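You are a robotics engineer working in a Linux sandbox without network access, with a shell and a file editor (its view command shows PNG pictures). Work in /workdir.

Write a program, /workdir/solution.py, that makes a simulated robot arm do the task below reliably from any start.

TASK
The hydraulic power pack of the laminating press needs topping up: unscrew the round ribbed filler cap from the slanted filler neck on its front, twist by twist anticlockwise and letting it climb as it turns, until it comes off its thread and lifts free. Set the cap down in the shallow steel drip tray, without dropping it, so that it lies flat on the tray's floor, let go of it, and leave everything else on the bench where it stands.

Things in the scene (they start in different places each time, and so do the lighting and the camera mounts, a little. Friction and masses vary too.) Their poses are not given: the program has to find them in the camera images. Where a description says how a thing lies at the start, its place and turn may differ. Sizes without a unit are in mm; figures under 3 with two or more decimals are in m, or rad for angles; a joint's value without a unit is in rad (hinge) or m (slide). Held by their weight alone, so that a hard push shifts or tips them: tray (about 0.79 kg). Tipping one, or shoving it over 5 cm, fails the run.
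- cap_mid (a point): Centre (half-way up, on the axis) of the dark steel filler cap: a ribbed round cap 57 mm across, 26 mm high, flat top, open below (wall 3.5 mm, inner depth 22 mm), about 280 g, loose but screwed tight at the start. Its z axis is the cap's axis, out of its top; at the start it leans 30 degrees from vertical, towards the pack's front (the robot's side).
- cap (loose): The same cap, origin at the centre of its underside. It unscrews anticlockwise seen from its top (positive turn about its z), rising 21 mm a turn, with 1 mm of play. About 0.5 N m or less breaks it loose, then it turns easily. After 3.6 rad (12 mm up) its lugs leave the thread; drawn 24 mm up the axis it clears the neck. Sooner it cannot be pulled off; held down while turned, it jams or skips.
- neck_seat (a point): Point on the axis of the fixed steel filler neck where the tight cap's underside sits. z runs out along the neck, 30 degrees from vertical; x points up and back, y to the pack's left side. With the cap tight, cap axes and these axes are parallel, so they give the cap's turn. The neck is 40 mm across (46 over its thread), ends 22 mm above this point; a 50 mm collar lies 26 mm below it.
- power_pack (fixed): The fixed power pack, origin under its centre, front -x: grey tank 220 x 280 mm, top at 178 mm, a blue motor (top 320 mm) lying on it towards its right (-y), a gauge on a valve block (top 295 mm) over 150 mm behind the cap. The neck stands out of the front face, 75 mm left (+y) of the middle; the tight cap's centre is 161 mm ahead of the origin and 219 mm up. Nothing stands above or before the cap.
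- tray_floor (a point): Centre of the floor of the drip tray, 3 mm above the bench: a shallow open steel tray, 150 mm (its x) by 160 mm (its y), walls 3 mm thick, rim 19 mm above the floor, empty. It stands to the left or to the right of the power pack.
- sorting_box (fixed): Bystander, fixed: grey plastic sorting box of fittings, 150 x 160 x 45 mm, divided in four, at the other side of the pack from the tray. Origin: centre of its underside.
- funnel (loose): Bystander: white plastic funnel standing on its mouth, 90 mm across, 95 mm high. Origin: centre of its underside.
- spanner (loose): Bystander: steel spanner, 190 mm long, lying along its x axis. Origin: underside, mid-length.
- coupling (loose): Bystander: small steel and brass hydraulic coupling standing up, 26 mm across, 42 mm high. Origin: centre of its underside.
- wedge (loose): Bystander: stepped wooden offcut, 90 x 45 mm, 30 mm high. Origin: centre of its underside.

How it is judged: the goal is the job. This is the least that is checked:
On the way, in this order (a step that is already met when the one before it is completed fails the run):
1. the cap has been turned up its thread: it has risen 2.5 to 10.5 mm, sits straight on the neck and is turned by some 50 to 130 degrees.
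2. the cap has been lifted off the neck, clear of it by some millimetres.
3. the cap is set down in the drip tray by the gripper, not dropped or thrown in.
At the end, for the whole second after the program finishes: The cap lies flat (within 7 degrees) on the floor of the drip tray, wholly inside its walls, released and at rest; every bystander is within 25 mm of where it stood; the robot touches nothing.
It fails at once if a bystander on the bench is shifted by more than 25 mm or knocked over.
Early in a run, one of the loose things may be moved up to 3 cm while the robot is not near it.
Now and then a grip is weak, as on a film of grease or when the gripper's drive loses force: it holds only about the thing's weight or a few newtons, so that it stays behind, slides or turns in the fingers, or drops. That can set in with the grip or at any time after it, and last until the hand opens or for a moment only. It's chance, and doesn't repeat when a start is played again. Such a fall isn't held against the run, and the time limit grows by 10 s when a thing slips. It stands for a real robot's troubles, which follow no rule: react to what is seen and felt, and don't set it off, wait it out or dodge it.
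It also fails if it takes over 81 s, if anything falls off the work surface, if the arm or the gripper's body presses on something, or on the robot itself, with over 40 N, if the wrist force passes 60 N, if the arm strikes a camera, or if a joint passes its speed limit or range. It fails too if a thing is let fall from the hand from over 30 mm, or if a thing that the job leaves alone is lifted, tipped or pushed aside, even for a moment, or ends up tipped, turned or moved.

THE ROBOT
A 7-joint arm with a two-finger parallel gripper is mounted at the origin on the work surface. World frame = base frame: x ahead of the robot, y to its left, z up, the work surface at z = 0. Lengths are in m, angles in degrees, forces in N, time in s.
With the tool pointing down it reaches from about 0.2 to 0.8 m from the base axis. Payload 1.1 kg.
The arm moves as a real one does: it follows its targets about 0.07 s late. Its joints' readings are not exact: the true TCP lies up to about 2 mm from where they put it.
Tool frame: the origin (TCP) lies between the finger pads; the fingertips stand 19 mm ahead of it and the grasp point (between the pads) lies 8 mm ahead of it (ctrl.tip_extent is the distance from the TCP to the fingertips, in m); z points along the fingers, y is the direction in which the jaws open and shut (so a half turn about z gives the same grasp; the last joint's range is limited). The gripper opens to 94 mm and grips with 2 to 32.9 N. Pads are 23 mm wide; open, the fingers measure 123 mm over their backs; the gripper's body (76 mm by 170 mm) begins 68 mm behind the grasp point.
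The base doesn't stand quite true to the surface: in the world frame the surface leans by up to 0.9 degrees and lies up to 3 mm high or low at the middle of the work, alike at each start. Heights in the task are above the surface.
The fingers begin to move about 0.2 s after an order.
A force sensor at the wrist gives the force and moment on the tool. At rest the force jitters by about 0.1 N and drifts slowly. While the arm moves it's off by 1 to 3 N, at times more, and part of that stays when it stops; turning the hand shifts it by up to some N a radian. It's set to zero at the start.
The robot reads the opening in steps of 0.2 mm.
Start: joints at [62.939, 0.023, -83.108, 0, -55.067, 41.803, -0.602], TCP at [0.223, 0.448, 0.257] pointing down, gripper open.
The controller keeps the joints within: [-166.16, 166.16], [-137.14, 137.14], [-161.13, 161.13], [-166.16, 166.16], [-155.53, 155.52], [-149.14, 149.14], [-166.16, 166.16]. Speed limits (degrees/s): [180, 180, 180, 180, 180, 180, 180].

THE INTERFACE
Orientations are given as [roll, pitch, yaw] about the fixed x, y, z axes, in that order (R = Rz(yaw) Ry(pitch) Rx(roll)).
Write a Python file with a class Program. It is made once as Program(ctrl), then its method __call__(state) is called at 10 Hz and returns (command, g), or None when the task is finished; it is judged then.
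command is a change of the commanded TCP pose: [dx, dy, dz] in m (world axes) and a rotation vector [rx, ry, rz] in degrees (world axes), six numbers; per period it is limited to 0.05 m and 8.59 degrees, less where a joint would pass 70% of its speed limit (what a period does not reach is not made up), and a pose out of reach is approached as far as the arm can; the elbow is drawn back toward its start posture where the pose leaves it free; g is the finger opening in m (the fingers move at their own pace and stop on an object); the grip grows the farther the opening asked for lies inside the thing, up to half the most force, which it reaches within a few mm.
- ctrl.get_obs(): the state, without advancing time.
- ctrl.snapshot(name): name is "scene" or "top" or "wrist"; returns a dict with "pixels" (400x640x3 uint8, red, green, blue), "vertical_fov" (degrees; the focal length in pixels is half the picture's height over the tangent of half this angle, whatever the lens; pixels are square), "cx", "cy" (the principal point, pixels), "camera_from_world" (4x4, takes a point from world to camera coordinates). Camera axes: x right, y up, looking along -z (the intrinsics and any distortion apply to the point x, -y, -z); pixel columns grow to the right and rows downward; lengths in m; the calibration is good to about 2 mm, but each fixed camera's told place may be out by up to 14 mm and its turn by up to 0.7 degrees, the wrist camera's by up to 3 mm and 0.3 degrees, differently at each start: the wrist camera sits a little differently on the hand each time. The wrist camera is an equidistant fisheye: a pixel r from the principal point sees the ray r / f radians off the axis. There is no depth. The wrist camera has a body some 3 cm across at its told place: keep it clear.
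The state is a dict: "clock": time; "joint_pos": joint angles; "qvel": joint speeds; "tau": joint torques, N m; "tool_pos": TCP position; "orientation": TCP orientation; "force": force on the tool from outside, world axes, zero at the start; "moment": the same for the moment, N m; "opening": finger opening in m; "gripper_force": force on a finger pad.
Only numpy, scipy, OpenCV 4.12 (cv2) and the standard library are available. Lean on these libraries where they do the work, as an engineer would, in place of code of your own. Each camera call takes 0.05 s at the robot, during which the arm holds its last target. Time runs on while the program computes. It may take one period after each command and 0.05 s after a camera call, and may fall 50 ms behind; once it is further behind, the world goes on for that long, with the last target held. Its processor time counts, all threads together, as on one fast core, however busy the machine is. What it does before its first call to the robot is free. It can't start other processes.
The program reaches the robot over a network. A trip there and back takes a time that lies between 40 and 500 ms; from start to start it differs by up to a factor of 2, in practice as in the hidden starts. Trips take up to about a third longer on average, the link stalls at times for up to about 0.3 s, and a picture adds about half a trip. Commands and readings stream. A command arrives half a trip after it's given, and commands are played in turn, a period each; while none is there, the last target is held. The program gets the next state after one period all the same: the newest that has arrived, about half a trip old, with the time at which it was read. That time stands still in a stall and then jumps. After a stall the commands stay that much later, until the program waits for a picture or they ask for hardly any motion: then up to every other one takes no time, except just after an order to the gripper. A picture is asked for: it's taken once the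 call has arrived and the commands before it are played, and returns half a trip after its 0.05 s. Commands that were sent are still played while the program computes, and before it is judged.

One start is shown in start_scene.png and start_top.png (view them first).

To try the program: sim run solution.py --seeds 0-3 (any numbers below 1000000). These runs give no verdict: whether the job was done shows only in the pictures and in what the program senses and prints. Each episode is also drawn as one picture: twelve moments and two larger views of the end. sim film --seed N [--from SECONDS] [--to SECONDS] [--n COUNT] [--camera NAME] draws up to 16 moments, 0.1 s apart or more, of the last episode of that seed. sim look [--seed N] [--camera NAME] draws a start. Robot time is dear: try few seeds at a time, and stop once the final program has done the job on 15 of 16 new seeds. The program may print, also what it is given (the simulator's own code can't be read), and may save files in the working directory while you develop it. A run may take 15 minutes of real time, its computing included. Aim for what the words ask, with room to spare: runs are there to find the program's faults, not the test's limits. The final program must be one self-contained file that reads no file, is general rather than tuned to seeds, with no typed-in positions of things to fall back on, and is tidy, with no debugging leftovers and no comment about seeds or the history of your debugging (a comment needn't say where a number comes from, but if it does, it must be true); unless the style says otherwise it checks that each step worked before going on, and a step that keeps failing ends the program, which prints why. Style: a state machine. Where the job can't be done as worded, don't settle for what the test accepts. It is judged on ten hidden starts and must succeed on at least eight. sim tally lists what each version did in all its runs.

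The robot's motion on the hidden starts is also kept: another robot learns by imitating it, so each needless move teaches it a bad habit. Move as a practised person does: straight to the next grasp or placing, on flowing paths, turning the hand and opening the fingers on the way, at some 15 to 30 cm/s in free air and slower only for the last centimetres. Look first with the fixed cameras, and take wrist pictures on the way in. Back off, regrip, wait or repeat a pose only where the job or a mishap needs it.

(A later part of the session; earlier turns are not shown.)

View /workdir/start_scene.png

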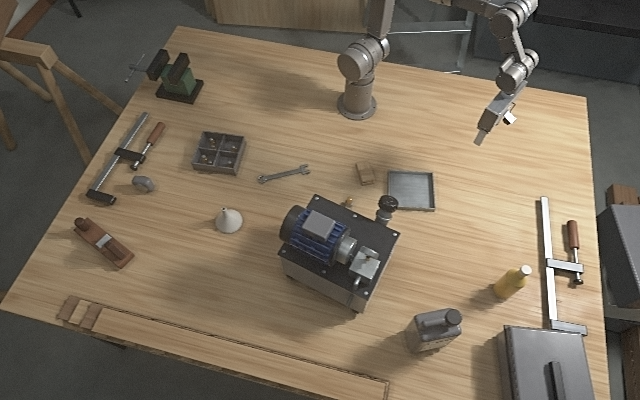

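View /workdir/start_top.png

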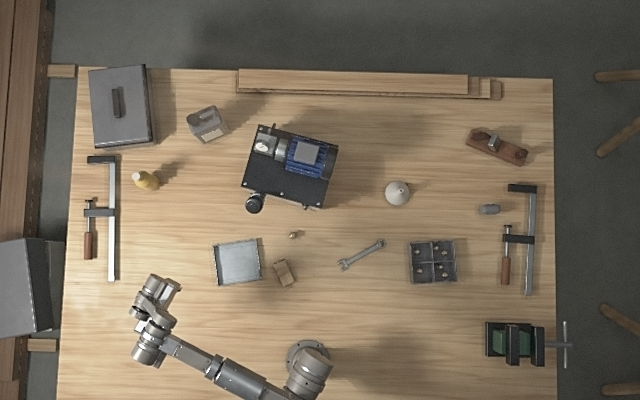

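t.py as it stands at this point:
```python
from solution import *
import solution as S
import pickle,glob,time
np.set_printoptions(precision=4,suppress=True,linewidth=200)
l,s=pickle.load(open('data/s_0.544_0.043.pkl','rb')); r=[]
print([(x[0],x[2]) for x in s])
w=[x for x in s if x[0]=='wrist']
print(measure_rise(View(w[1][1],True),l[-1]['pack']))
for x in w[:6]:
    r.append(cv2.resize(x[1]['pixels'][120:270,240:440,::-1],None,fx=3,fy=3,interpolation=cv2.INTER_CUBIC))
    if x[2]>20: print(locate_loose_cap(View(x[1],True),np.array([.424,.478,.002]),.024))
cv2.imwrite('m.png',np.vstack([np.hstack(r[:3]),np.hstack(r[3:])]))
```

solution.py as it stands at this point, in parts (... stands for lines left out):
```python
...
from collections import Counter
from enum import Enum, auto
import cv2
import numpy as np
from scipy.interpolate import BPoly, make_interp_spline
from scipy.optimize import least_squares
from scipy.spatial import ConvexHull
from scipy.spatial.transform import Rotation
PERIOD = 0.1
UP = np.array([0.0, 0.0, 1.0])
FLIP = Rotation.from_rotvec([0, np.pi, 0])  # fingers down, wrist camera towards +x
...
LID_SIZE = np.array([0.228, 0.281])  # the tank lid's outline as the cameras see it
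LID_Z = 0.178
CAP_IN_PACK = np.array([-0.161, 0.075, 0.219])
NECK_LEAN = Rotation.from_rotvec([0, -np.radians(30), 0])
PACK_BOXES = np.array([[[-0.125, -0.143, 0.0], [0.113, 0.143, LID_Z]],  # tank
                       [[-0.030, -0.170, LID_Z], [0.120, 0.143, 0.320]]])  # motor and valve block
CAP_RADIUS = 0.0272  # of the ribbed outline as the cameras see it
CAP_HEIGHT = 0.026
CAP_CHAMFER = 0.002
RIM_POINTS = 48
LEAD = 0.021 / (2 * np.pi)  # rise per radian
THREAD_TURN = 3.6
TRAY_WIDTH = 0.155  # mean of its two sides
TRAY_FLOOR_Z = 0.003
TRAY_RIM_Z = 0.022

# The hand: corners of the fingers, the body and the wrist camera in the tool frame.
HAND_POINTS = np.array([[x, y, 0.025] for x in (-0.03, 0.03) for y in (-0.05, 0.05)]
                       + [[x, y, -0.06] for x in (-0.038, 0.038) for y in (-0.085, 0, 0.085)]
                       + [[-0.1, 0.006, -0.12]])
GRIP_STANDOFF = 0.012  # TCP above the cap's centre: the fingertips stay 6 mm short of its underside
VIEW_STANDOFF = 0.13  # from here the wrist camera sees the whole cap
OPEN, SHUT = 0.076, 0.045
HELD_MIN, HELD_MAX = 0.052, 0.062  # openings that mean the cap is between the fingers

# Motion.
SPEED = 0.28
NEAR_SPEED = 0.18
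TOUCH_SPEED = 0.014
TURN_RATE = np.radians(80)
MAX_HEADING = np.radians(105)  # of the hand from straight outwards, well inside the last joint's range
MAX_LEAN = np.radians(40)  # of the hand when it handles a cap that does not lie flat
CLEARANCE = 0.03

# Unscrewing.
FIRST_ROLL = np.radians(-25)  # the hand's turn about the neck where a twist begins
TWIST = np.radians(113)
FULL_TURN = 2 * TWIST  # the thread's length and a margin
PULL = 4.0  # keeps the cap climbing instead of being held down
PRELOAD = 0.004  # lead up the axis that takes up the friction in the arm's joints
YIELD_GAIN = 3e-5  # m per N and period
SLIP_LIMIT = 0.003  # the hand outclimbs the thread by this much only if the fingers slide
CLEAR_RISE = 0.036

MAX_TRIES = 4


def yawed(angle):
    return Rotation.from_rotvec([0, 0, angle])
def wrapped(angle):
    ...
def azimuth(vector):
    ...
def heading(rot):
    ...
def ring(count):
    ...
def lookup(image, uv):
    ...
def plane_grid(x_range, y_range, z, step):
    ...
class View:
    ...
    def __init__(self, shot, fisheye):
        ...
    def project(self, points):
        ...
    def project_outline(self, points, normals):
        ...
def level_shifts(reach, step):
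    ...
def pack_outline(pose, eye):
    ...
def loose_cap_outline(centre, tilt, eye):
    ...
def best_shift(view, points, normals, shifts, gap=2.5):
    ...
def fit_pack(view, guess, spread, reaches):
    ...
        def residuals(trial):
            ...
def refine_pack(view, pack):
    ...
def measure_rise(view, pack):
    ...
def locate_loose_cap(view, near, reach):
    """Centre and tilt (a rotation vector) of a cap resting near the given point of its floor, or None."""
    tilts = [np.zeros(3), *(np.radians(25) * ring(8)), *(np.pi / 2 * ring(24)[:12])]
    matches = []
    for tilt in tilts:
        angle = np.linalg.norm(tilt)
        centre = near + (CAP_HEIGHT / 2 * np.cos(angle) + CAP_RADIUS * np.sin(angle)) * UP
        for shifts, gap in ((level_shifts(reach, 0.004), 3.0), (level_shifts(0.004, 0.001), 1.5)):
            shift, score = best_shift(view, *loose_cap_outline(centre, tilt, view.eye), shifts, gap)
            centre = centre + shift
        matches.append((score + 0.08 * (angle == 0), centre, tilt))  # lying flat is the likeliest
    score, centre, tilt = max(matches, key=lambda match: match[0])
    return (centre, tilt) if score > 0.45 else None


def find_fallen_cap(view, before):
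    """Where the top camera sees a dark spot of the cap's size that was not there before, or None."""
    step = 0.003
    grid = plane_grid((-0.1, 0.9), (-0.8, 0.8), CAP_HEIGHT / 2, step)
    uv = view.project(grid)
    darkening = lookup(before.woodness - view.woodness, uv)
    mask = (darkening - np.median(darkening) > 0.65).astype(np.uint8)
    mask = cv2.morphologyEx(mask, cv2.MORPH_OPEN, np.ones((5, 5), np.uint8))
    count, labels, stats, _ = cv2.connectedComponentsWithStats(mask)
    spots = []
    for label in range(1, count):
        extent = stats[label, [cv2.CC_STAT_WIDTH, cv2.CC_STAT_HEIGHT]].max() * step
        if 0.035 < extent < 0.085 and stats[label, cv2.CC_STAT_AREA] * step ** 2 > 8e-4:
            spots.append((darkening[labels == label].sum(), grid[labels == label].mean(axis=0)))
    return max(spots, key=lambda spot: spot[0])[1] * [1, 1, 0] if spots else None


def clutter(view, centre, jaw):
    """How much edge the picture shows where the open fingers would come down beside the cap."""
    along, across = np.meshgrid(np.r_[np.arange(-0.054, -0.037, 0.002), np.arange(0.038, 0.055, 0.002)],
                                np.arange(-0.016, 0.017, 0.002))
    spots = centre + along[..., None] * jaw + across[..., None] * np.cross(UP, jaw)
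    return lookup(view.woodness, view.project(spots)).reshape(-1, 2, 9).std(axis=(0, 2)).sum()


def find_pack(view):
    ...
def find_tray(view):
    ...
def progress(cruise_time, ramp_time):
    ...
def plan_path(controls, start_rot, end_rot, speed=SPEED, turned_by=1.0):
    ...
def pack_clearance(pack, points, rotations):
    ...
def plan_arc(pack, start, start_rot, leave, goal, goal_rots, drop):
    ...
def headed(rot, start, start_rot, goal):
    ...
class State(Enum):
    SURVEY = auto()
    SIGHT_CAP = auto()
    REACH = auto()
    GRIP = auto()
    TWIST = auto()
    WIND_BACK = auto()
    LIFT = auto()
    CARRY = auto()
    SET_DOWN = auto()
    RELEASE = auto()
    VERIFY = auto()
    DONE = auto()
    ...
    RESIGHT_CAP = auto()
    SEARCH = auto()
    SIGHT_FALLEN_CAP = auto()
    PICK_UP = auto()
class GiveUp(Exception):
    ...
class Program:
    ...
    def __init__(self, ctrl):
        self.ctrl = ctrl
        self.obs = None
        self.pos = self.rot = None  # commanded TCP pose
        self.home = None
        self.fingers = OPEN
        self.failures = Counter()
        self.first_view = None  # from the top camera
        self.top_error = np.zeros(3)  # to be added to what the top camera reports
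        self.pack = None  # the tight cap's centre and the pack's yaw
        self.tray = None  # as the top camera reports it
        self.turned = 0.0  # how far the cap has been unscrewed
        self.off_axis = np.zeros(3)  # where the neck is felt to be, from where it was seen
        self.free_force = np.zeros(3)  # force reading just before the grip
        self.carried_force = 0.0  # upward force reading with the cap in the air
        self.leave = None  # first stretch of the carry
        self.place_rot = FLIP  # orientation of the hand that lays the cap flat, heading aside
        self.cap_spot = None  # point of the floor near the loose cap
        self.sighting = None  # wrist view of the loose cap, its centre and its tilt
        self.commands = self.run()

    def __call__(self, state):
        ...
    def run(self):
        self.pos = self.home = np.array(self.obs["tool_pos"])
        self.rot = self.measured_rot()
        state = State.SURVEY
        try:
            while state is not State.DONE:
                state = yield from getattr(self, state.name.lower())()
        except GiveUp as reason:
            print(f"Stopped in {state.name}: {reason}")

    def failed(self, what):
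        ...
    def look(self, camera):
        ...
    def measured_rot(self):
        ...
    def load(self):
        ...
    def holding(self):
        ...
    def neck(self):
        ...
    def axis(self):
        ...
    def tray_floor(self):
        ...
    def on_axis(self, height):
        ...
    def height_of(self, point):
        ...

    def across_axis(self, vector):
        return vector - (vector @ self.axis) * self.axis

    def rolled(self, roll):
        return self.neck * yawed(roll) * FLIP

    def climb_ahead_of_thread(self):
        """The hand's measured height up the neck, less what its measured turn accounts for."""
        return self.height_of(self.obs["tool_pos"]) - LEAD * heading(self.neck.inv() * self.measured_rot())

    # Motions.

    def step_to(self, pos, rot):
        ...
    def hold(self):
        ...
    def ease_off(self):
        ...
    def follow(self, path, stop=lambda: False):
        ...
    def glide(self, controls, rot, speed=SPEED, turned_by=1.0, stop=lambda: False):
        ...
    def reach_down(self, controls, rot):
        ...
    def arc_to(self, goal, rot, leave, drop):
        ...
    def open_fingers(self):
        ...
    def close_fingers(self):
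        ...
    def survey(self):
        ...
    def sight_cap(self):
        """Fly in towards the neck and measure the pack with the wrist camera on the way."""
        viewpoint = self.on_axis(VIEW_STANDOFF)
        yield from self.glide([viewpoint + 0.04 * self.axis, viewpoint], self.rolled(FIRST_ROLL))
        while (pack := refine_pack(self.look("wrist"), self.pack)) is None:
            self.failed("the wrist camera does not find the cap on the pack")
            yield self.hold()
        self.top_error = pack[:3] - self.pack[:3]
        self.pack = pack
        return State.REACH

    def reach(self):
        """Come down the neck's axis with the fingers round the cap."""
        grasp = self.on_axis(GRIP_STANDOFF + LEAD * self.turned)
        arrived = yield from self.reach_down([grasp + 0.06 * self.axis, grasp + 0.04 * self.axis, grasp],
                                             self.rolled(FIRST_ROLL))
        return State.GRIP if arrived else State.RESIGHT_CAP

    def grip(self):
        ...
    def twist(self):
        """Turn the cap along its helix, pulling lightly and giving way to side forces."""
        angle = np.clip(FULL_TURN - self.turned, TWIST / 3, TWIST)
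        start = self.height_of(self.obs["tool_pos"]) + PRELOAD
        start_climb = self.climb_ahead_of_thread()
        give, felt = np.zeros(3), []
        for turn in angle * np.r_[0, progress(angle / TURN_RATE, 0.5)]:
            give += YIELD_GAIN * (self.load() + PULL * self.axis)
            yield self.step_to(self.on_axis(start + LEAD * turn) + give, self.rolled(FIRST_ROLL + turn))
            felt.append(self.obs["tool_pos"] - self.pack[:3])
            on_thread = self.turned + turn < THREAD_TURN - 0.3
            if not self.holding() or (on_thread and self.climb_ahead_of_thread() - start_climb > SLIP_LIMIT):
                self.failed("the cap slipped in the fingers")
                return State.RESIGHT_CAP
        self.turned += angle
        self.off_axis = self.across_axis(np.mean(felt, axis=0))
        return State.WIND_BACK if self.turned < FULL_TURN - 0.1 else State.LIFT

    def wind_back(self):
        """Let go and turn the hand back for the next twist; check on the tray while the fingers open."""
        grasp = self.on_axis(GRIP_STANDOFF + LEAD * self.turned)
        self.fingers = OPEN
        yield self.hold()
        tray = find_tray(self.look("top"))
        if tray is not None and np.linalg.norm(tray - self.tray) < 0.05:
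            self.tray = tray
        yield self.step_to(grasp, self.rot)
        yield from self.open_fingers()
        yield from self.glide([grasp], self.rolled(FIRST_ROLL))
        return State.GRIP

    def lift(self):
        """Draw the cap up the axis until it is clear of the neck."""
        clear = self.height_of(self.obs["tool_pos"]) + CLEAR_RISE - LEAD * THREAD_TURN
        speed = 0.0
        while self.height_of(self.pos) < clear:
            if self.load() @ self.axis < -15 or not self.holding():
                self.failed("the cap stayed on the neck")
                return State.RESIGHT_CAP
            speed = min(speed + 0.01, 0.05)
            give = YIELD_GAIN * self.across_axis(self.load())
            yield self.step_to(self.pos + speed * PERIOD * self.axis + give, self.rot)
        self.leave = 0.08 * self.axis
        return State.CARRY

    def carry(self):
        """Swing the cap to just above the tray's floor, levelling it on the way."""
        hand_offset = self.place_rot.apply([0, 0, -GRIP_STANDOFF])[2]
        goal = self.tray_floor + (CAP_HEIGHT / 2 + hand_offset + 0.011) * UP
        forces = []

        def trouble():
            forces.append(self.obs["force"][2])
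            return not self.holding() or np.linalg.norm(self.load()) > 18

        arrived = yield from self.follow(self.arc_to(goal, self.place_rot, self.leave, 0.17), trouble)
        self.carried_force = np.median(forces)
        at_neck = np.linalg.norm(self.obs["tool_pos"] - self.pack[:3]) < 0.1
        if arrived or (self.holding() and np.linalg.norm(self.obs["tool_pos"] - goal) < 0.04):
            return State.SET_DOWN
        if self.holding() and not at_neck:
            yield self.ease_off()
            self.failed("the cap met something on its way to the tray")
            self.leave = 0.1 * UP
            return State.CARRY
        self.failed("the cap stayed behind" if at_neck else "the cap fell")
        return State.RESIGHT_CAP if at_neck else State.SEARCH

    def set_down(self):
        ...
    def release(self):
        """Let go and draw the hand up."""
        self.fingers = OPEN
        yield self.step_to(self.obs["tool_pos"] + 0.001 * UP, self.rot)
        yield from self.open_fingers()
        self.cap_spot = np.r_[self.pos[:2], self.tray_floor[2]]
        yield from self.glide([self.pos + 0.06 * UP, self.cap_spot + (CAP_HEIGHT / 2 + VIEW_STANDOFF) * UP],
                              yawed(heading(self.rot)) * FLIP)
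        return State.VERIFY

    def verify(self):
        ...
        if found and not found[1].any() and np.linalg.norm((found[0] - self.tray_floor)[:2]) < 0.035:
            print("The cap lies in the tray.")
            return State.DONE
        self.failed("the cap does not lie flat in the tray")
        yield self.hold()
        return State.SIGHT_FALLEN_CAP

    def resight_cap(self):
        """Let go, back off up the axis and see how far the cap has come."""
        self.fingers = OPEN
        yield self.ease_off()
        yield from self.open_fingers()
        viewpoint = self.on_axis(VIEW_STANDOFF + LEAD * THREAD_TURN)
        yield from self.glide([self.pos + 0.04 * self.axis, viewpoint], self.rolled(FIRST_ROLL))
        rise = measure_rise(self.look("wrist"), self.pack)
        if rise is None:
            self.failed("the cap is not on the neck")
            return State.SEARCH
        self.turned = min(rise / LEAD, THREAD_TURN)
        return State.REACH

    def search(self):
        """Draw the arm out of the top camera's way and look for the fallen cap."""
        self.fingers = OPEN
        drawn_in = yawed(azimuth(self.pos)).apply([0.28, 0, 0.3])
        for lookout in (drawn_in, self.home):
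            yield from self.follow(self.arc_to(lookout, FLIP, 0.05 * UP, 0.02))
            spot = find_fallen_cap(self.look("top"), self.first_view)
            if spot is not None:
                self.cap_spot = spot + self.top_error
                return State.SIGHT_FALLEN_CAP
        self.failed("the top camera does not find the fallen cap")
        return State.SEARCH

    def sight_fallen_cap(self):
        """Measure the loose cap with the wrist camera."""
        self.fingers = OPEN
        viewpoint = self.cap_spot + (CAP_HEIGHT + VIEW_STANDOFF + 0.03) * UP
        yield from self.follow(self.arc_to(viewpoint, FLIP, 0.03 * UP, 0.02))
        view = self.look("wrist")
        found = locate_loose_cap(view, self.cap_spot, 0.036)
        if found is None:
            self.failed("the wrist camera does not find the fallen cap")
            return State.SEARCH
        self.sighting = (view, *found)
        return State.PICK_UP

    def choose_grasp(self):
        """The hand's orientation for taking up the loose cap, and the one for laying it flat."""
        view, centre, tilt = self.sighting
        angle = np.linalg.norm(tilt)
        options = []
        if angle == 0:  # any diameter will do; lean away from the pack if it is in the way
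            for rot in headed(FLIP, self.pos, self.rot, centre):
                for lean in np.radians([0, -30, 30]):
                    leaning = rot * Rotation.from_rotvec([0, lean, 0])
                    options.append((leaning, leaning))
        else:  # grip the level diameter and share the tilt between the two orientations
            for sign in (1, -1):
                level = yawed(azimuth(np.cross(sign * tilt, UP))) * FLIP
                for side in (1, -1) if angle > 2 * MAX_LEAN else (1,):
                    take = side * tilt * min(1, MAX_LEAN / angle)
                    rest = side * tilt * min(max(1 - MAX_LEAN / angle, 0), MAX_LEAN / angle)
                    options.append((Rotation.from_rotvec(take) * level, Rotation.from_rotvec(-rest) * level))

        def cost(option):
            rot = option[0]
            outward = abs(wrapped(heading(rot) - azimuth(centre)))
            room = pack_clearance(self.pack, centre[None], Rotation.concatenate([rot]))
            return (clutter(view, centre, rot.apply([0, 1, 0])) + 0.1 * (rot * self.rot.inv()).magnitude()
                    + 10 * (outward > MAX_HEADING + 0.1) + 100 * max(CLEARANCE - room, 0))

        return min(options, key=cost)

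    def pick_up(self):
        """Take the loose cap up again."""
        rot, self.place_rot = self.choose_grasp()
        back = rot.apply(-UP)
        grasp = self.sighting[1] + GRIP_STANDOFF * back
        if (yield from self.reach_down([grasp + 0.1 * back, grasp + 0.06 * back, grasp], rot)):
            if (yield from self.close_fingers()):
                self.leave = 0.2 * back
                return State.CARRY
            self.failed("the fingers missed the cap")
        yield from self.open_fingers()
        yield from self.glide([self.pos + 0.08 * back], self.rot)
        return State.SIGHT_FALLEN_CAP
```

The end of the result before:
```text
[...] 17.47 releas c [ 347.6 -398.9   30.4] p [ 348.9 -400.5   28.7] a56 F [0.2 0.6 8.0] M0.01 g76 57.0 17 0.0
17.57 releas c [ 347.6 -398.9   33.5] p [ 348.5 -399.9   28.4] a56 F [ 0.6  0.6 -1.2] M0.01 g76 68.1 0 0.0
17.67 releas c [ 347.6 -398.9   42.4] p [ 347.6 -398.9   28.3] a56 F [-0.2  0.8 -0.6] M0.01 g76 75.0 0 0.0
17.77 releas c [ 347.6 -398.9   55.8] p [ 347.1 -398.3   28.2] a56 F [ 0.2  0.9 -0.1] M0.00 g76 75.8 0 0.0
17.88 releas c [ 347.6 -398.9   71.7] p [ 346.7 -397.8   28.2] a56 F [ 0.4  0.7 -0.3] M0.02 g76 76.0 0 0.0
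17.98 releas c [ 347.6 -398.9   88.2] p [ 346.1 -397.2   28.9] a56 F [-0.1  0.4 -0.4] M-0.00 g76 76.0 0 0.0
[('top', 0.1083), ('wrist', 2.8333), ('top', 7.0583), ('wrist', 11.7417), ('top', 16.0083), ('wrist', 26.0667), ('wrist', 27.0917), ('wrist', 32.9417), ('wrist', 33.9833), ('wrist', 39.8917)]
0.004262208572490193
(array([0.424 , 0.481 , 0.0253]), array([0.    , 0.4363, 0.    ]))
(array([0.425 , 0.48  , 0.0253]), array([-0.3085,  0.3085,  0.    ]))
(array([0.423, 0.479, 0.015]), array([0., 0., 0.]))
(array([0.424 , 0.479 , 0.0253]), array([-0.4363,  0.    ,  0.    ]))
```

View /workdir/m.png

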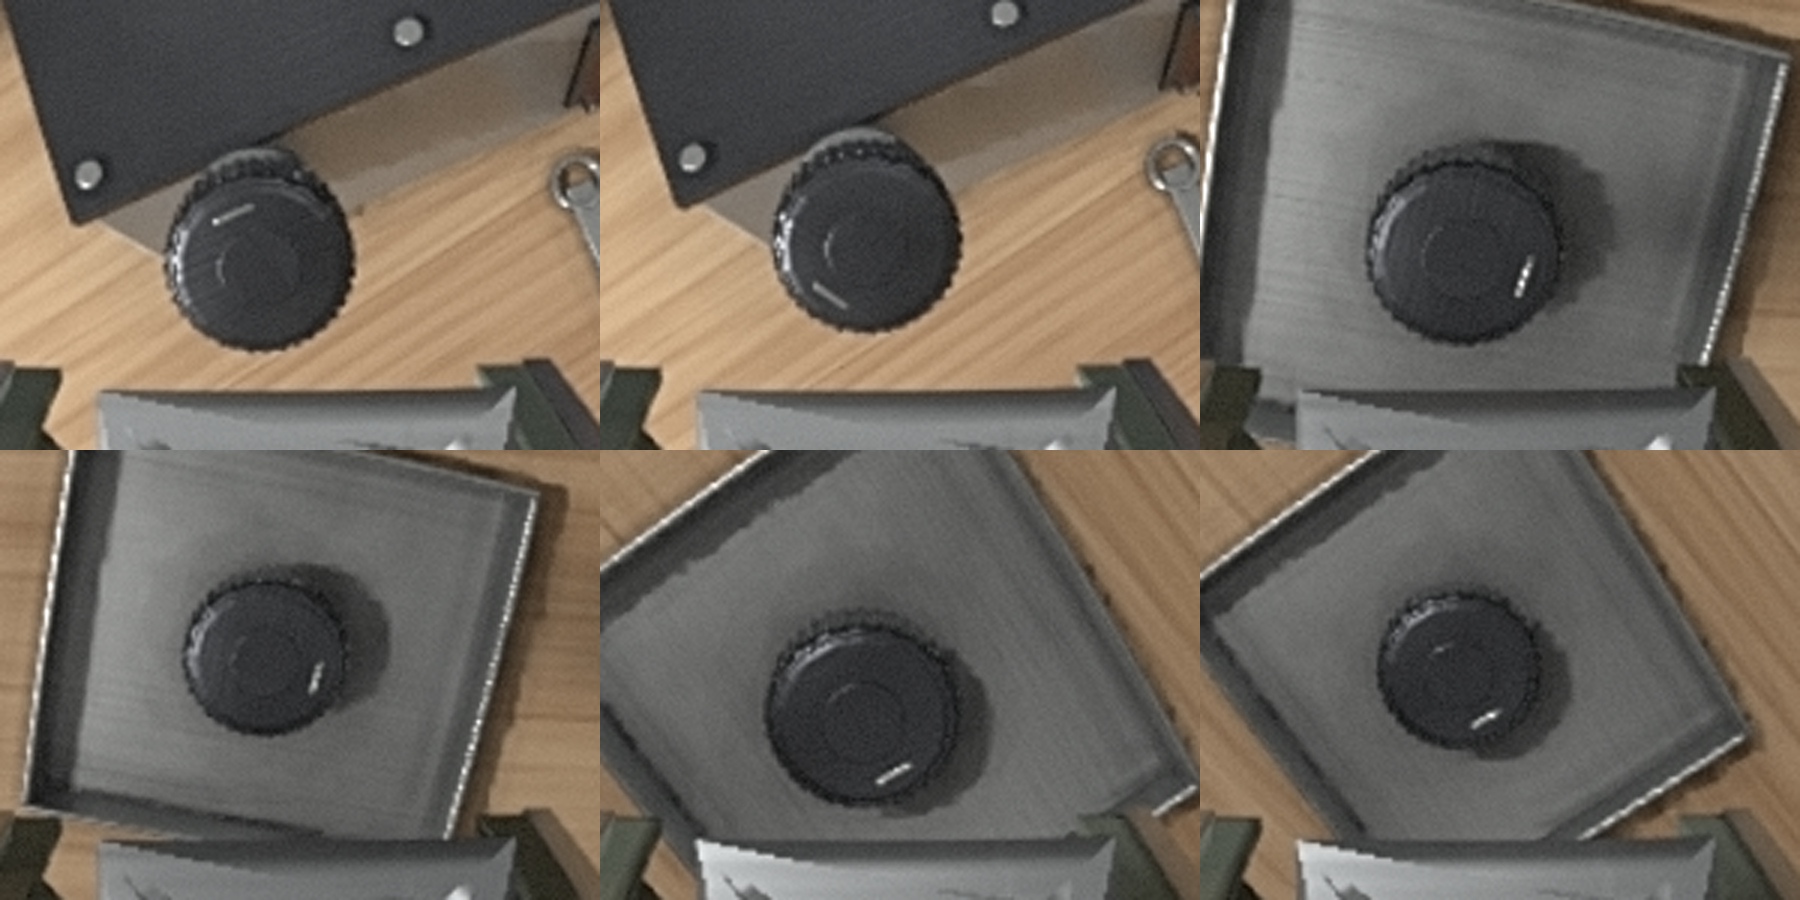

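```bash
cd /workdir; sed -n '1,/^rep("LID/p' edit.py | head -n -1 > ed.py; cp ed.py edit.py; cat >> edit.py <<'E'
rep("tilts = [np.zeros(3), *(np.radians(25) * ring(8)), *(np.pi / 2 * ring(24)[:12])]","tilts = [np.zeros(3), *(np.pi / 2 * ring(24)[:12])]")
rep('of a cap resting near the given point of its floor, or None."""','of a cap lying flat or on its side near a floor point, or None."""')
rep('''        angle = np.linalg.norm(tilt)
        centre = near + (CAP_HEIGHT / 2 * np.cos(angle) + CAP_RADIUS * np.sin(angle)) * UP
''','''        centre = near + (CAP_RADIUS if tilt.any() else CAP_HEIGHT / 2) * UP
''')
rep("matches.append((score + 0.08 * (angle == 0), centre, tilt))  # lying flat is the likeliest","matches.append((score, centre, tilt))")
rep("0.052, 0.062","0.052, 0.064")
rep("TOUCH_SPEED = 0.014","TOUCH_SPEED = 0.012")
rep("MAX_LEAN = np.radians(40)  # of the hand when it handles a cap that does not lie flat\n","")
between("FIRST_ROLL =","PULL =",'''FULL_TURN = THREAD_TURN + 0.35
MIN_TWIST, MAX_TWIST = np.radians([40, 170])
FIRST_ROLL, LAST_ROLL = np.radians([-25, 90])  # the hand's turn about the neck before and after a twist
''')
rep("PRELOAD = 0.004 ","PRELOAD = 0.0035 ")
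rep("CLEAR_RISE = 0.036","LIFT = 0.024  # from the thread's end to well clear of the neck")
rep("+ CLEAR_RISE - LEAD * THREAD_TURN","+ LIFT")
rep("VIEW_STANDOFF =","PICK_STANDOFF = 0.014  # the same for a cap that has fallen\nVIEW_STANDOFF =")
rep("self.sighting[1] + GRIP_STANDOFF","self.sighting[1] + PICK_STANDOFF")
rep('''    def climb_ahead''','''    def next_twist(self):
        """The hand's roll at the start of the coming twist, and the twist's angle."""
        left = max(FULL_TURN - self.turned, MIN_TWIST)
        angle = left if left < MAX_TWIST else left / 2
        return min(FIRST_ROLL, LAST_ROLL - angle), angle

    def climb_ahead''')
rep('''grasp],
                                             self.rolled(FIRST_ROLL))''','''grasp],
                                             self.rolled(self.next_twist()[0]))''')
rep("self.glide([grasp], self.rolled(FIRST_ROLL))","self.glide([grasp], self.rolled(self.next_twist()[0]))")
rep("angle = np.clip(FULL_TURN - self.turned, TWIST / 3, TWIST)","roll, angle = self.next_twist()")
rep('''["tool_pos"]) + PRELOAD''','''["tool_pos"])''')
rep('''            yield self.step_to(self.on_axis(start + LEAD * turn) + give, self.rolled(FIRST_ROLL + turn))
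''','''            height = start + LEAD * turn + PRELOAD * min(0.4 + turn, 1)
            yield self.step_to(self.on_axis(height) + give, self.rolled(roll + turn))
''')
rep("hand_offset + 0.011","hand_offset + 0.010")
rep('self.obs["tool_pos"] + 0.001 * UP','self.obs["tool_pos"] + 0.002 * UP')
between("        angle = np.linalg.norm(tilt)\n        options","        def cost",'''        if tilt.any():  # on its side: grip the level diameter and lean 45 degrees one way, then the other
            levels = [yawed(azimuth(tilt) + side * np.pi / 2) * FLIP for side in (1, -1)]
            leans = [Rotation.from_rotvec(side * tilt / 2) for side in (1, -1)]
            options = [(lean * level, lean.inv() * level) for level in levels for lean in leans]
        else:  # flat: any diameter will do, and the hand may lean if the pack is in the way
            leans = [Rotation.from_rotvec([0, lean, 0], degrees=True) for lean in (0, -30, 30)]
            options = [(rot * lean, rot * lean) for rot in headed(FLIP, self.pos, self.rot, centre) for lean in leans]

''')
rep("+ 0.1 * (rot * self","+ 0.15 * (rot * self")
open('solution.py','w').write(s)
E
python3 edit.py
cat > inj.txt <<'E'
def HOOK_OUT(s,r):
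    n=sum(e['name']=='carry' for e in s.log)
    if not hasattr(s,'k') and s.name=='carry': s.k=4+int(abs(s.pack[0])*1e4)%20; print('inject drop at carry step',s.k)
    if hasattr(s,'k') and s.name=='carry' and n>=s.k and not any(e['name'] in('search','resight_cap') for e in s.log):
        s.j=getattr(s,'j',0)+1
        if s.j<=2: return r[0],0.0595
    return r
E
cat solution.py wrap.txt inj.txt > devdrop.py; sim run devdrop.py --seeds 12-15 | grep -v drawn; python3 plot.py 4
```

View /workdir/m.png

```text
seed 12: ran (33.19 s, 0.16 s of it while the program computed)
  peaks (forces smoothed over 0.04 s; joint_speed as a share of its limit): {'wrist_N': 17.47, 'joint_speed': 0.36}
  printed:
    inject drop at carry step 15
    14.2 s: the cap fell
    18.2 s: the wrist camera does not find the fallen cap
    21.2 s: the top camera does not find the fallen cap
    24.6 s: the top camera does not find the fallen cap
    28.1 s: the top camera does not find the fallen cap
    Stopped in SEARCH: the top camera does not find the fallen cap (4 times)
    data/s_0.493_0.245.pkl tray [0.464 0.486 0.003] err [-0.005 -0.009  0.001]
seed 13: ran (18.54 s, 0.24 s of it while the program computed)
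  peaks (forces smoothed over 0.04 s; joint_speed as a share of its limit): {'wrist_N': 19.56, 'joint_speed': 0.37}
  printed:
    inject drop at carry step 22
    The cap lies in the tray.
    data/s_0.572_0.060.pkl tray [0.525 0.302 0.003] err [-0.019 -0.01  -0.   ]
seed 14: ran (28.4 s, 0.13 s of it while the program computed)
  peaks (forces smoothed over 0.04 s; joint_speed as a share of its limit): {'wrist_N': 21.93, 'joint_speed': 0.37}
  printed:
    inject drop at carry step 17
    15.5 s: the cap fell
    The cap lies in the tray.
    data/s_0.557_-0.119.pkl tray [0.454 0.398 0.003] err [ 0.    -0.01  -0.004]
seed 15: ran (26.26 s, 0.21 s of it while the program computed)
  peaks (forces smoothed over 0.04 s; joint_speed as a share of its limit): {'wrist_N': 16.66, 'joint_speed': 0.36}
  printed:
    inject drop at carry step 8
    13.8 s: the cap fell
    The cap lies in the tray.
    data/s_0.584_0.223.pkl tray [0.427 0.478 0.003] err [ 0.005 -0.004 -0.001]
4 run
data/s_0.572_0.060.pkl release at [0.5077 0.2932 0.039 ] capz 0.2189 j7 -64.0 51.0 setdown s 0.5
data/s_0.557_-0.119.pkl release at [0.4549 0.3883 0.0267] capz 0.2149 j7 -130.0 2.0 setdown s 1.1
data/s_0.584_0.223.pkl release at [0.4329 0.4748 0.0311] capz 0.2185 j7 -46.0 82.0 setdown s 0.8
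```

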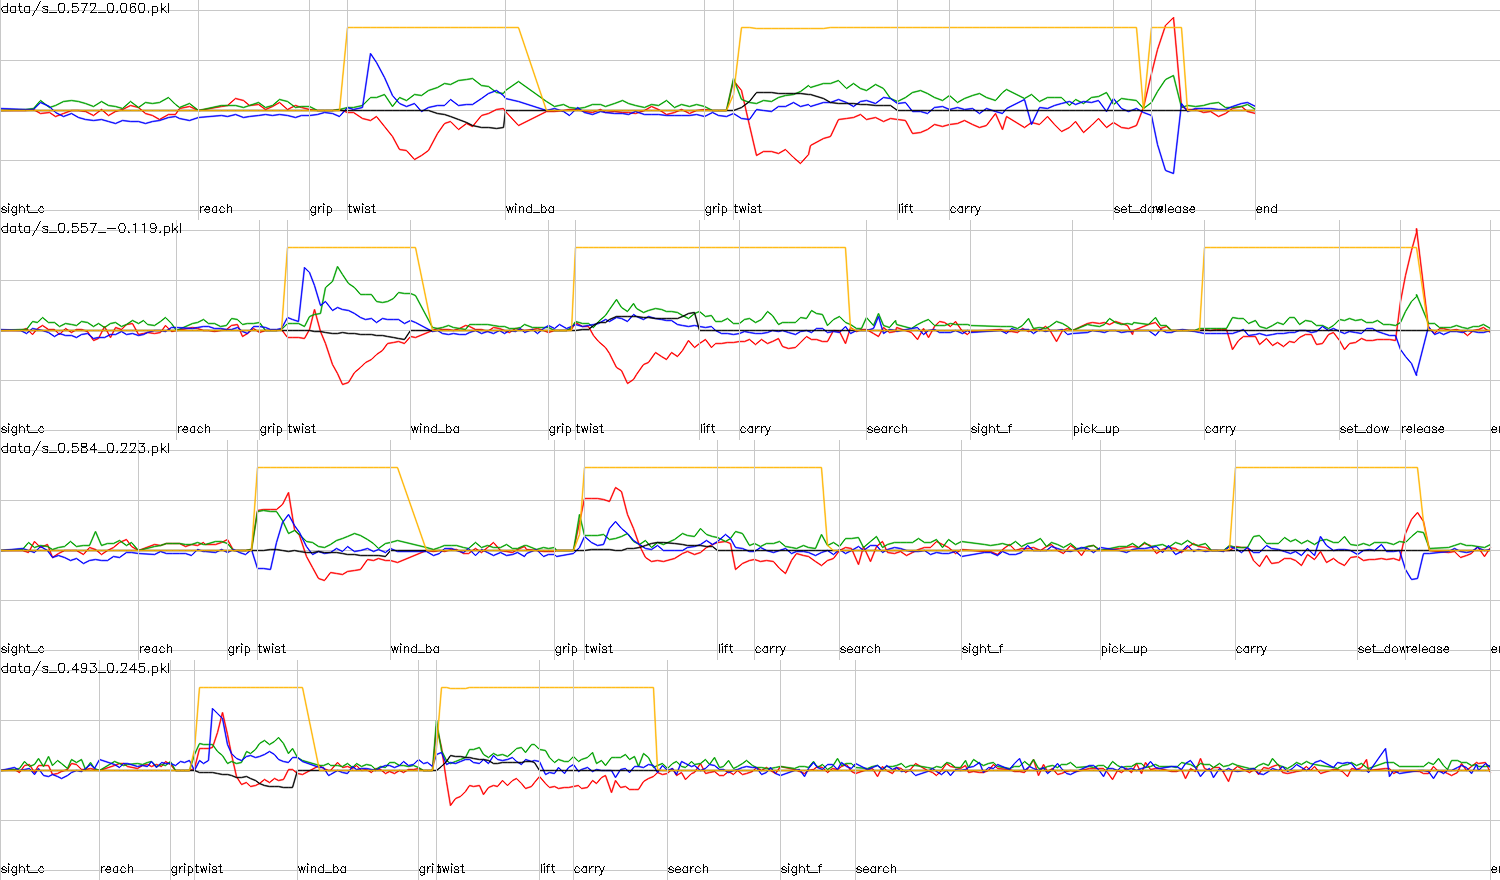

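```bash
cd /workdir; cat > shots.py <<'E'
import pickle,sys,cv2,numpy as np
r=[]
for f in sys.argv[1:]:
    l,s=pickle.load(open(f,'rb')); im=[x[1]['pixels'][:,:,::-1] for x in s[3:6]]
    while len(im)<3: im.append(im[0]*0)
    r.append(np.hstack(im))
cv2.imwrite('m.png',np.vstack(r))
E
python3 shots.py data/s_0.493_0.245.pkl data/s_0.557_-0.119.pkl data/s_0.584_0.223.pkl; sim film --seed 12 --from 13.4 --to 16 --n 12
```

View /workdir/m.png

```text
picture: /workdir/pics/part_0_12.png
```

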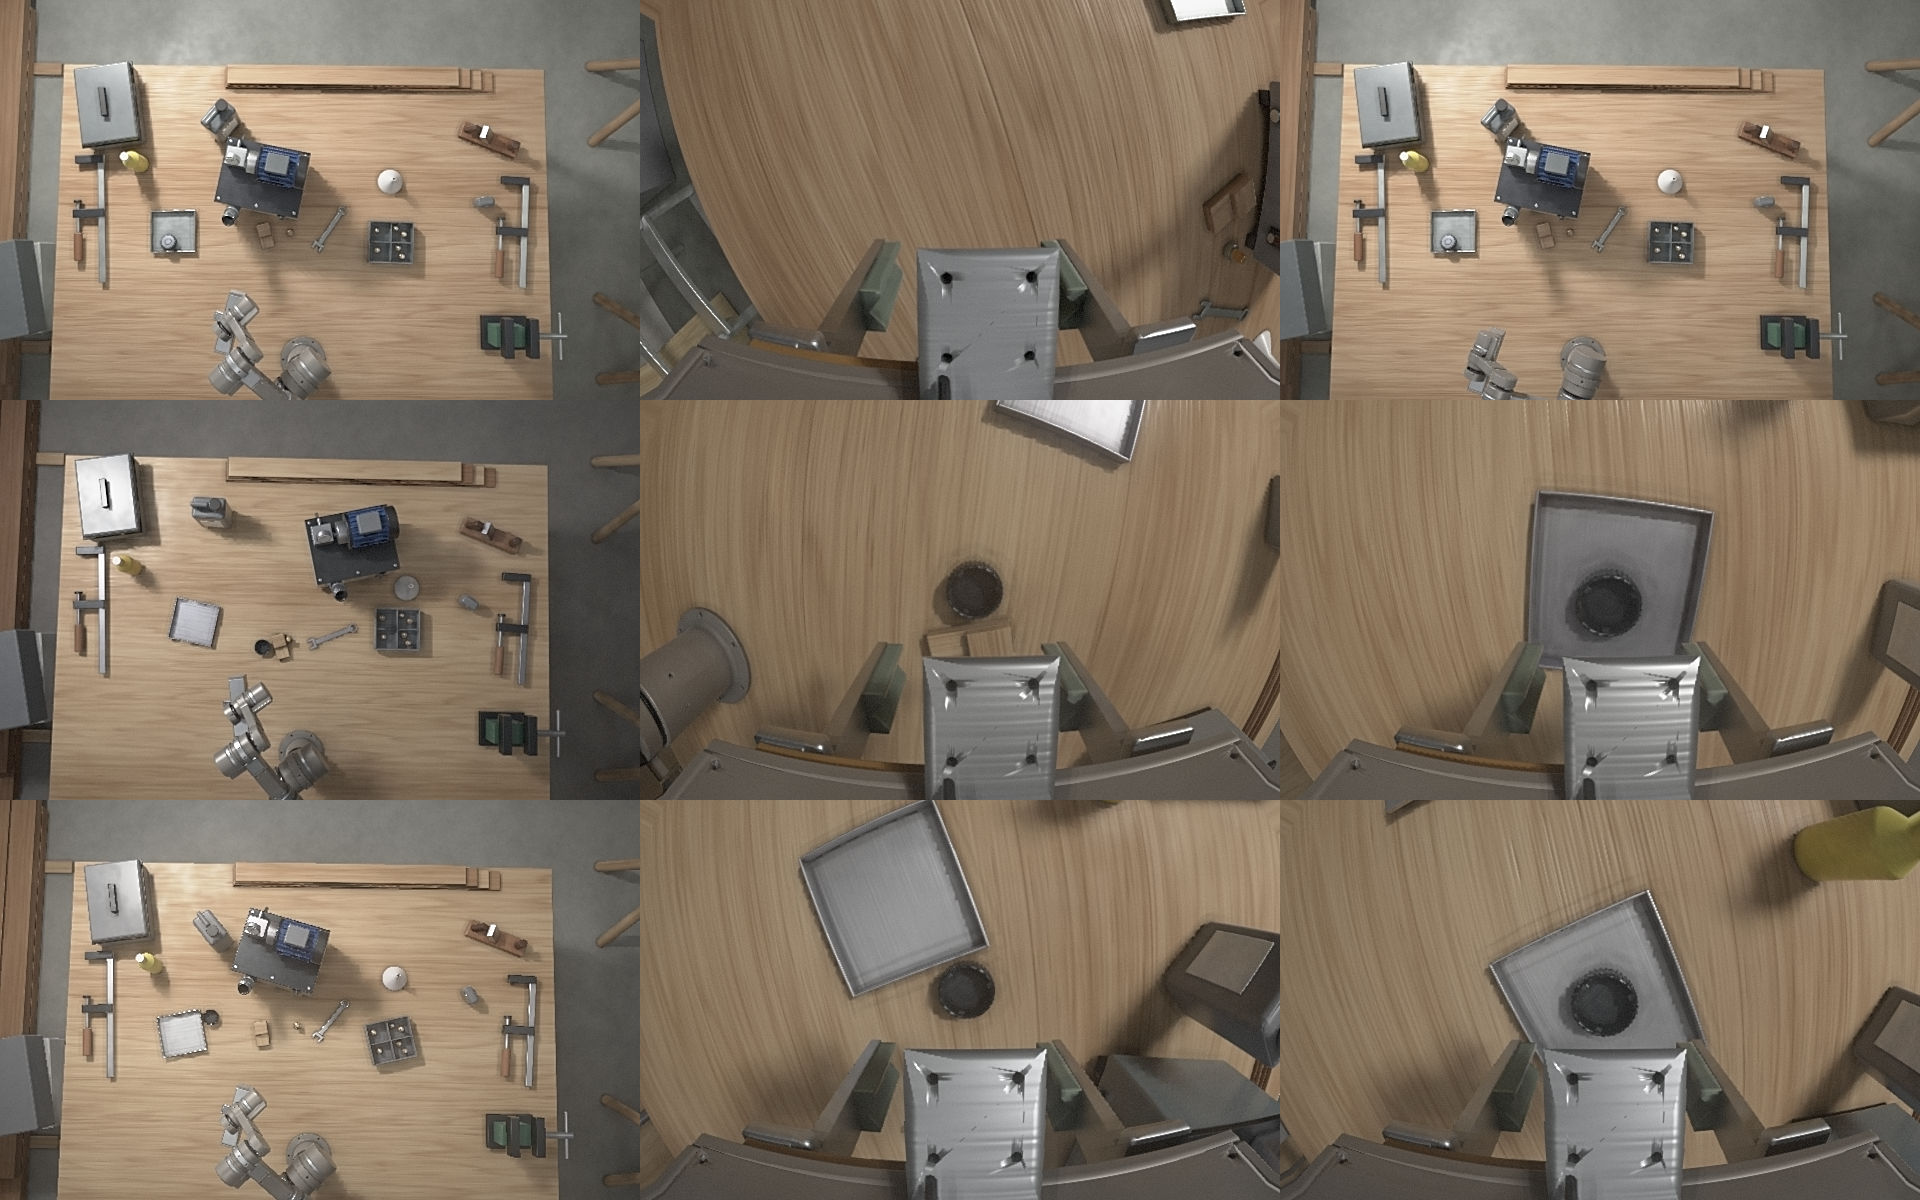

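```bash
cd /workdir; cp ed.py edit.py; cat >> edit.py <<'E'
between("def find_fallen_cap","def clutter",'''def find_fallen_cap(view, before, ignored):
    """Where the top camera sees a steel spot of the cap's size that was not there before, or None.

    Spots that the camera sees in line with one of the ignored points do not count.
    """
    step = 0.003
    grid = plane_grid((-0.2, 0.9), (-0.8, 0.8), CAP_HEIGHT / 2, step)
    uv = view.project(grid)
    darkening = lookup(before.woodness - view.woodness, uv)
    change = np.abs(darkening - np.median(darkening))
    warmth, old_warmth = lookup(view.warmth, uv), lookup(before.warmth, uv)
    limit = 0.65 * np.median(warmth)
    mask = ((warmth < limit) & ((change > 0.25) | (old_warmth - warmth > limit / 2))).astype(np.uint8)
    for operation in (cv2.MORPH_CLOSE, cv2.MORPH_OPEN):
        mask = cv2.morphologyEx(mask, operation, np.ones((5, 5), np.uint8))
    count, labels, stats, _ = cv2.connectedComponentsWithStats(mask)
    spots = []
    for label in range(1, count):
        extent = stats[label, [cv2.CC_STAT_WIDTH, cv2.CC_STAT_HEIGHT]].max() * step
        if 0.035 < extent < 0.095 and stats[label, cv2.CC_STAT_AREA] * step ** 2 > 7e-4:
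            centre = grid[labels == label].mean(axis=0)
            if np.linalg.norm(view.project(np.array(ignored)) - view.project(centre), axis=1).min() > 9:
                spots.append((change[labels == label].sum(), centre))
    return max(spots, key=lambda spot: spot[0])[1] * [1, 1, 0] if spots else None


''')
between("    def search(self)","    def sight_fallen_cap",'''    def search(self):
        """Draw the arm out of the top camera's way and look for the fallen cap."""
        self.fingers = OPEN
        drawn_in = yawed(azimuth(self.pos)).apply([0.28, 0, 0.3])
        ignored = np.array([self.pack[:3] - 0.02 * self.axis, *self.empty_spots]) - self.top_error
        for lookout in (drawn_in, self.home):
            yield from self.follow(self.arc_to(lookout, FLIP, 0.05 * UP, 0.02))
            spot = find_fallen_cap(self.look("top"), self.first_view, ignored)
            if spot is not None:
                self.cap_spot = spot + self.top_error
                return State.SIGHT_FALLEN_CAP
        self.failed("the top camera does not find the fallen cap")
        self.cap_spot = self.tray_floor  # steel on steel shows least from afar
        return State.SIGHT_FALLEN_CAP

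''')
rep('''found = locate_loose_cap(view, self.cap_spot, 0.036)
        if found is None:
''','''found = locate_loose_cap(view, self.cap_spot, 0.052)
        if found is None:
            self.empty_spots.append(self.cap_spot)
''')
rep("        self.sighting = None","        self.empty_spots = []  # where the wrist camera has looked for it in vain\n        self.sighting = None")
open('solution.py','w').write(s)
E
python3 edit.py; cat > t.py <<'E'
from solution import *
import solution as S
import pickle,glob,time
np.set_printoptions(precision=3,suppress=True,linewidth=200)
for f in ('data/s_0.493_0.245.pkl','data/s_0.557_-0.119.pkl','data/s_0.584_0.223.pkl'):
    l,s=pickle.load(open(f,'rb')); b=View(s[0][1],False); p=find_pack(b); ax=(yawed(p[3])*NECK_LEAN).apply(UP)
    for x in s[2:]:
        if x[0]=='top': t=time.process_time(); print(f,x[2],find_fallen_cap(View(x[1],False),b,[p[:3]-.02*ax]),round(time.process_time()-t,2))
# scores of flat / side hypotheses on all final pictures
for f in sorted(glob.glob('data/s_*')):
    l,s=pickle.load(open(f,'rb'))
    if s[-1][0]!='wrist': continue
    v=View(s[-1][1],True); near=l[-1]['pos']*[1,1,0]+[0,0,.002]; sc=[]
    for tilt in [np.zeros(3), *(np.pi / 2 * ring(24)[:12])]:
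        c=near+(CAP_RADIUS if tilt.any() else .013)*UP
        for sh,g in ((level_shifts(.024, 0.004), 3.0), (level_shifts(0.004, 0.001), 1.5)):
            d,q=best_shift(v,*loose_cap_outline(c,tilt,v.eye),sh,g); c=c+d
        sc.append(q)
    print(f,round(sc[0],2),round(max(sc[1:]),2))
E
python3 t.py
```

```text
data/s_0.493_0.245.pkl 6.6917 [0.49  0.561 0.   ] 0.1
data/s_0.493_0.245.pkl 16.7833 [-0.163  0.022  0.   ] 0.04
data/s_0.493_0.245.pkl 19.6083 [-0.164  0.014  0.   ] 0.04
data/s_0.493_0.245.pkl 21.35 [0.167 0.629 0.   ] 0.04
data/s_0.493_0.245.pkl 23.0417 [0.49  0.561 0.   ] 0.04
data/s_0.493_0.245.pkl 24.8 [0.49  0.562 0.   ] 0.03
data/s_0.493_0.245.pkl 26.4583 [0.489 0.561 0.   ] 0.04
data/s_0.493_0.245.pkl 28.2333 None 0.04
data/s_0.493_0.245.pkl 30.0583 None 0.03
data/s_0.493_0.245.pkl 31.8583 None 0.04
data/s_0.557_-0.119.pkl 7.625 None 0.04
data/s_0.557_-0.119.pkl 17.825 [0.369 0.153 0.   ] 0.04
data/s_0.584_0.223.pkl 6.9417 [-0.095  0.032  0.   ] 0.04
data/s_0.584_0.223.pkl 16.1417 [-0.177  0.053  0.   ] 0.04
data/s_0.477_0.090.pkl 0.88 0.5
data/s_0.486_-0.025.pkl 0.89 0.53
data/s_0.514_-0.012.pkl 0.74 0.53
data/s_0.514_0.040.pkl 0.79 0.42
data/s_0.527_-0.002.pkl 0.94 0.48
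data/s_0.544_-0.019.pkl 0.94 0.45
data/s_0.544_0.043.pkl 0.68 0.46
data/s_0.557_-0.119.pkl 0.55 0.49
data/s_0.564_0.127.pkl 0.68 0.45
data/s_0.572_0.055.pkl 0.69 0.44
data/s_0.572_0.060.pkl 0.75 0.48
data/s_0.577_0.212.pkl 0.8 0.51
data/s_0.584_0.223.pkl 0.68 0.5
```

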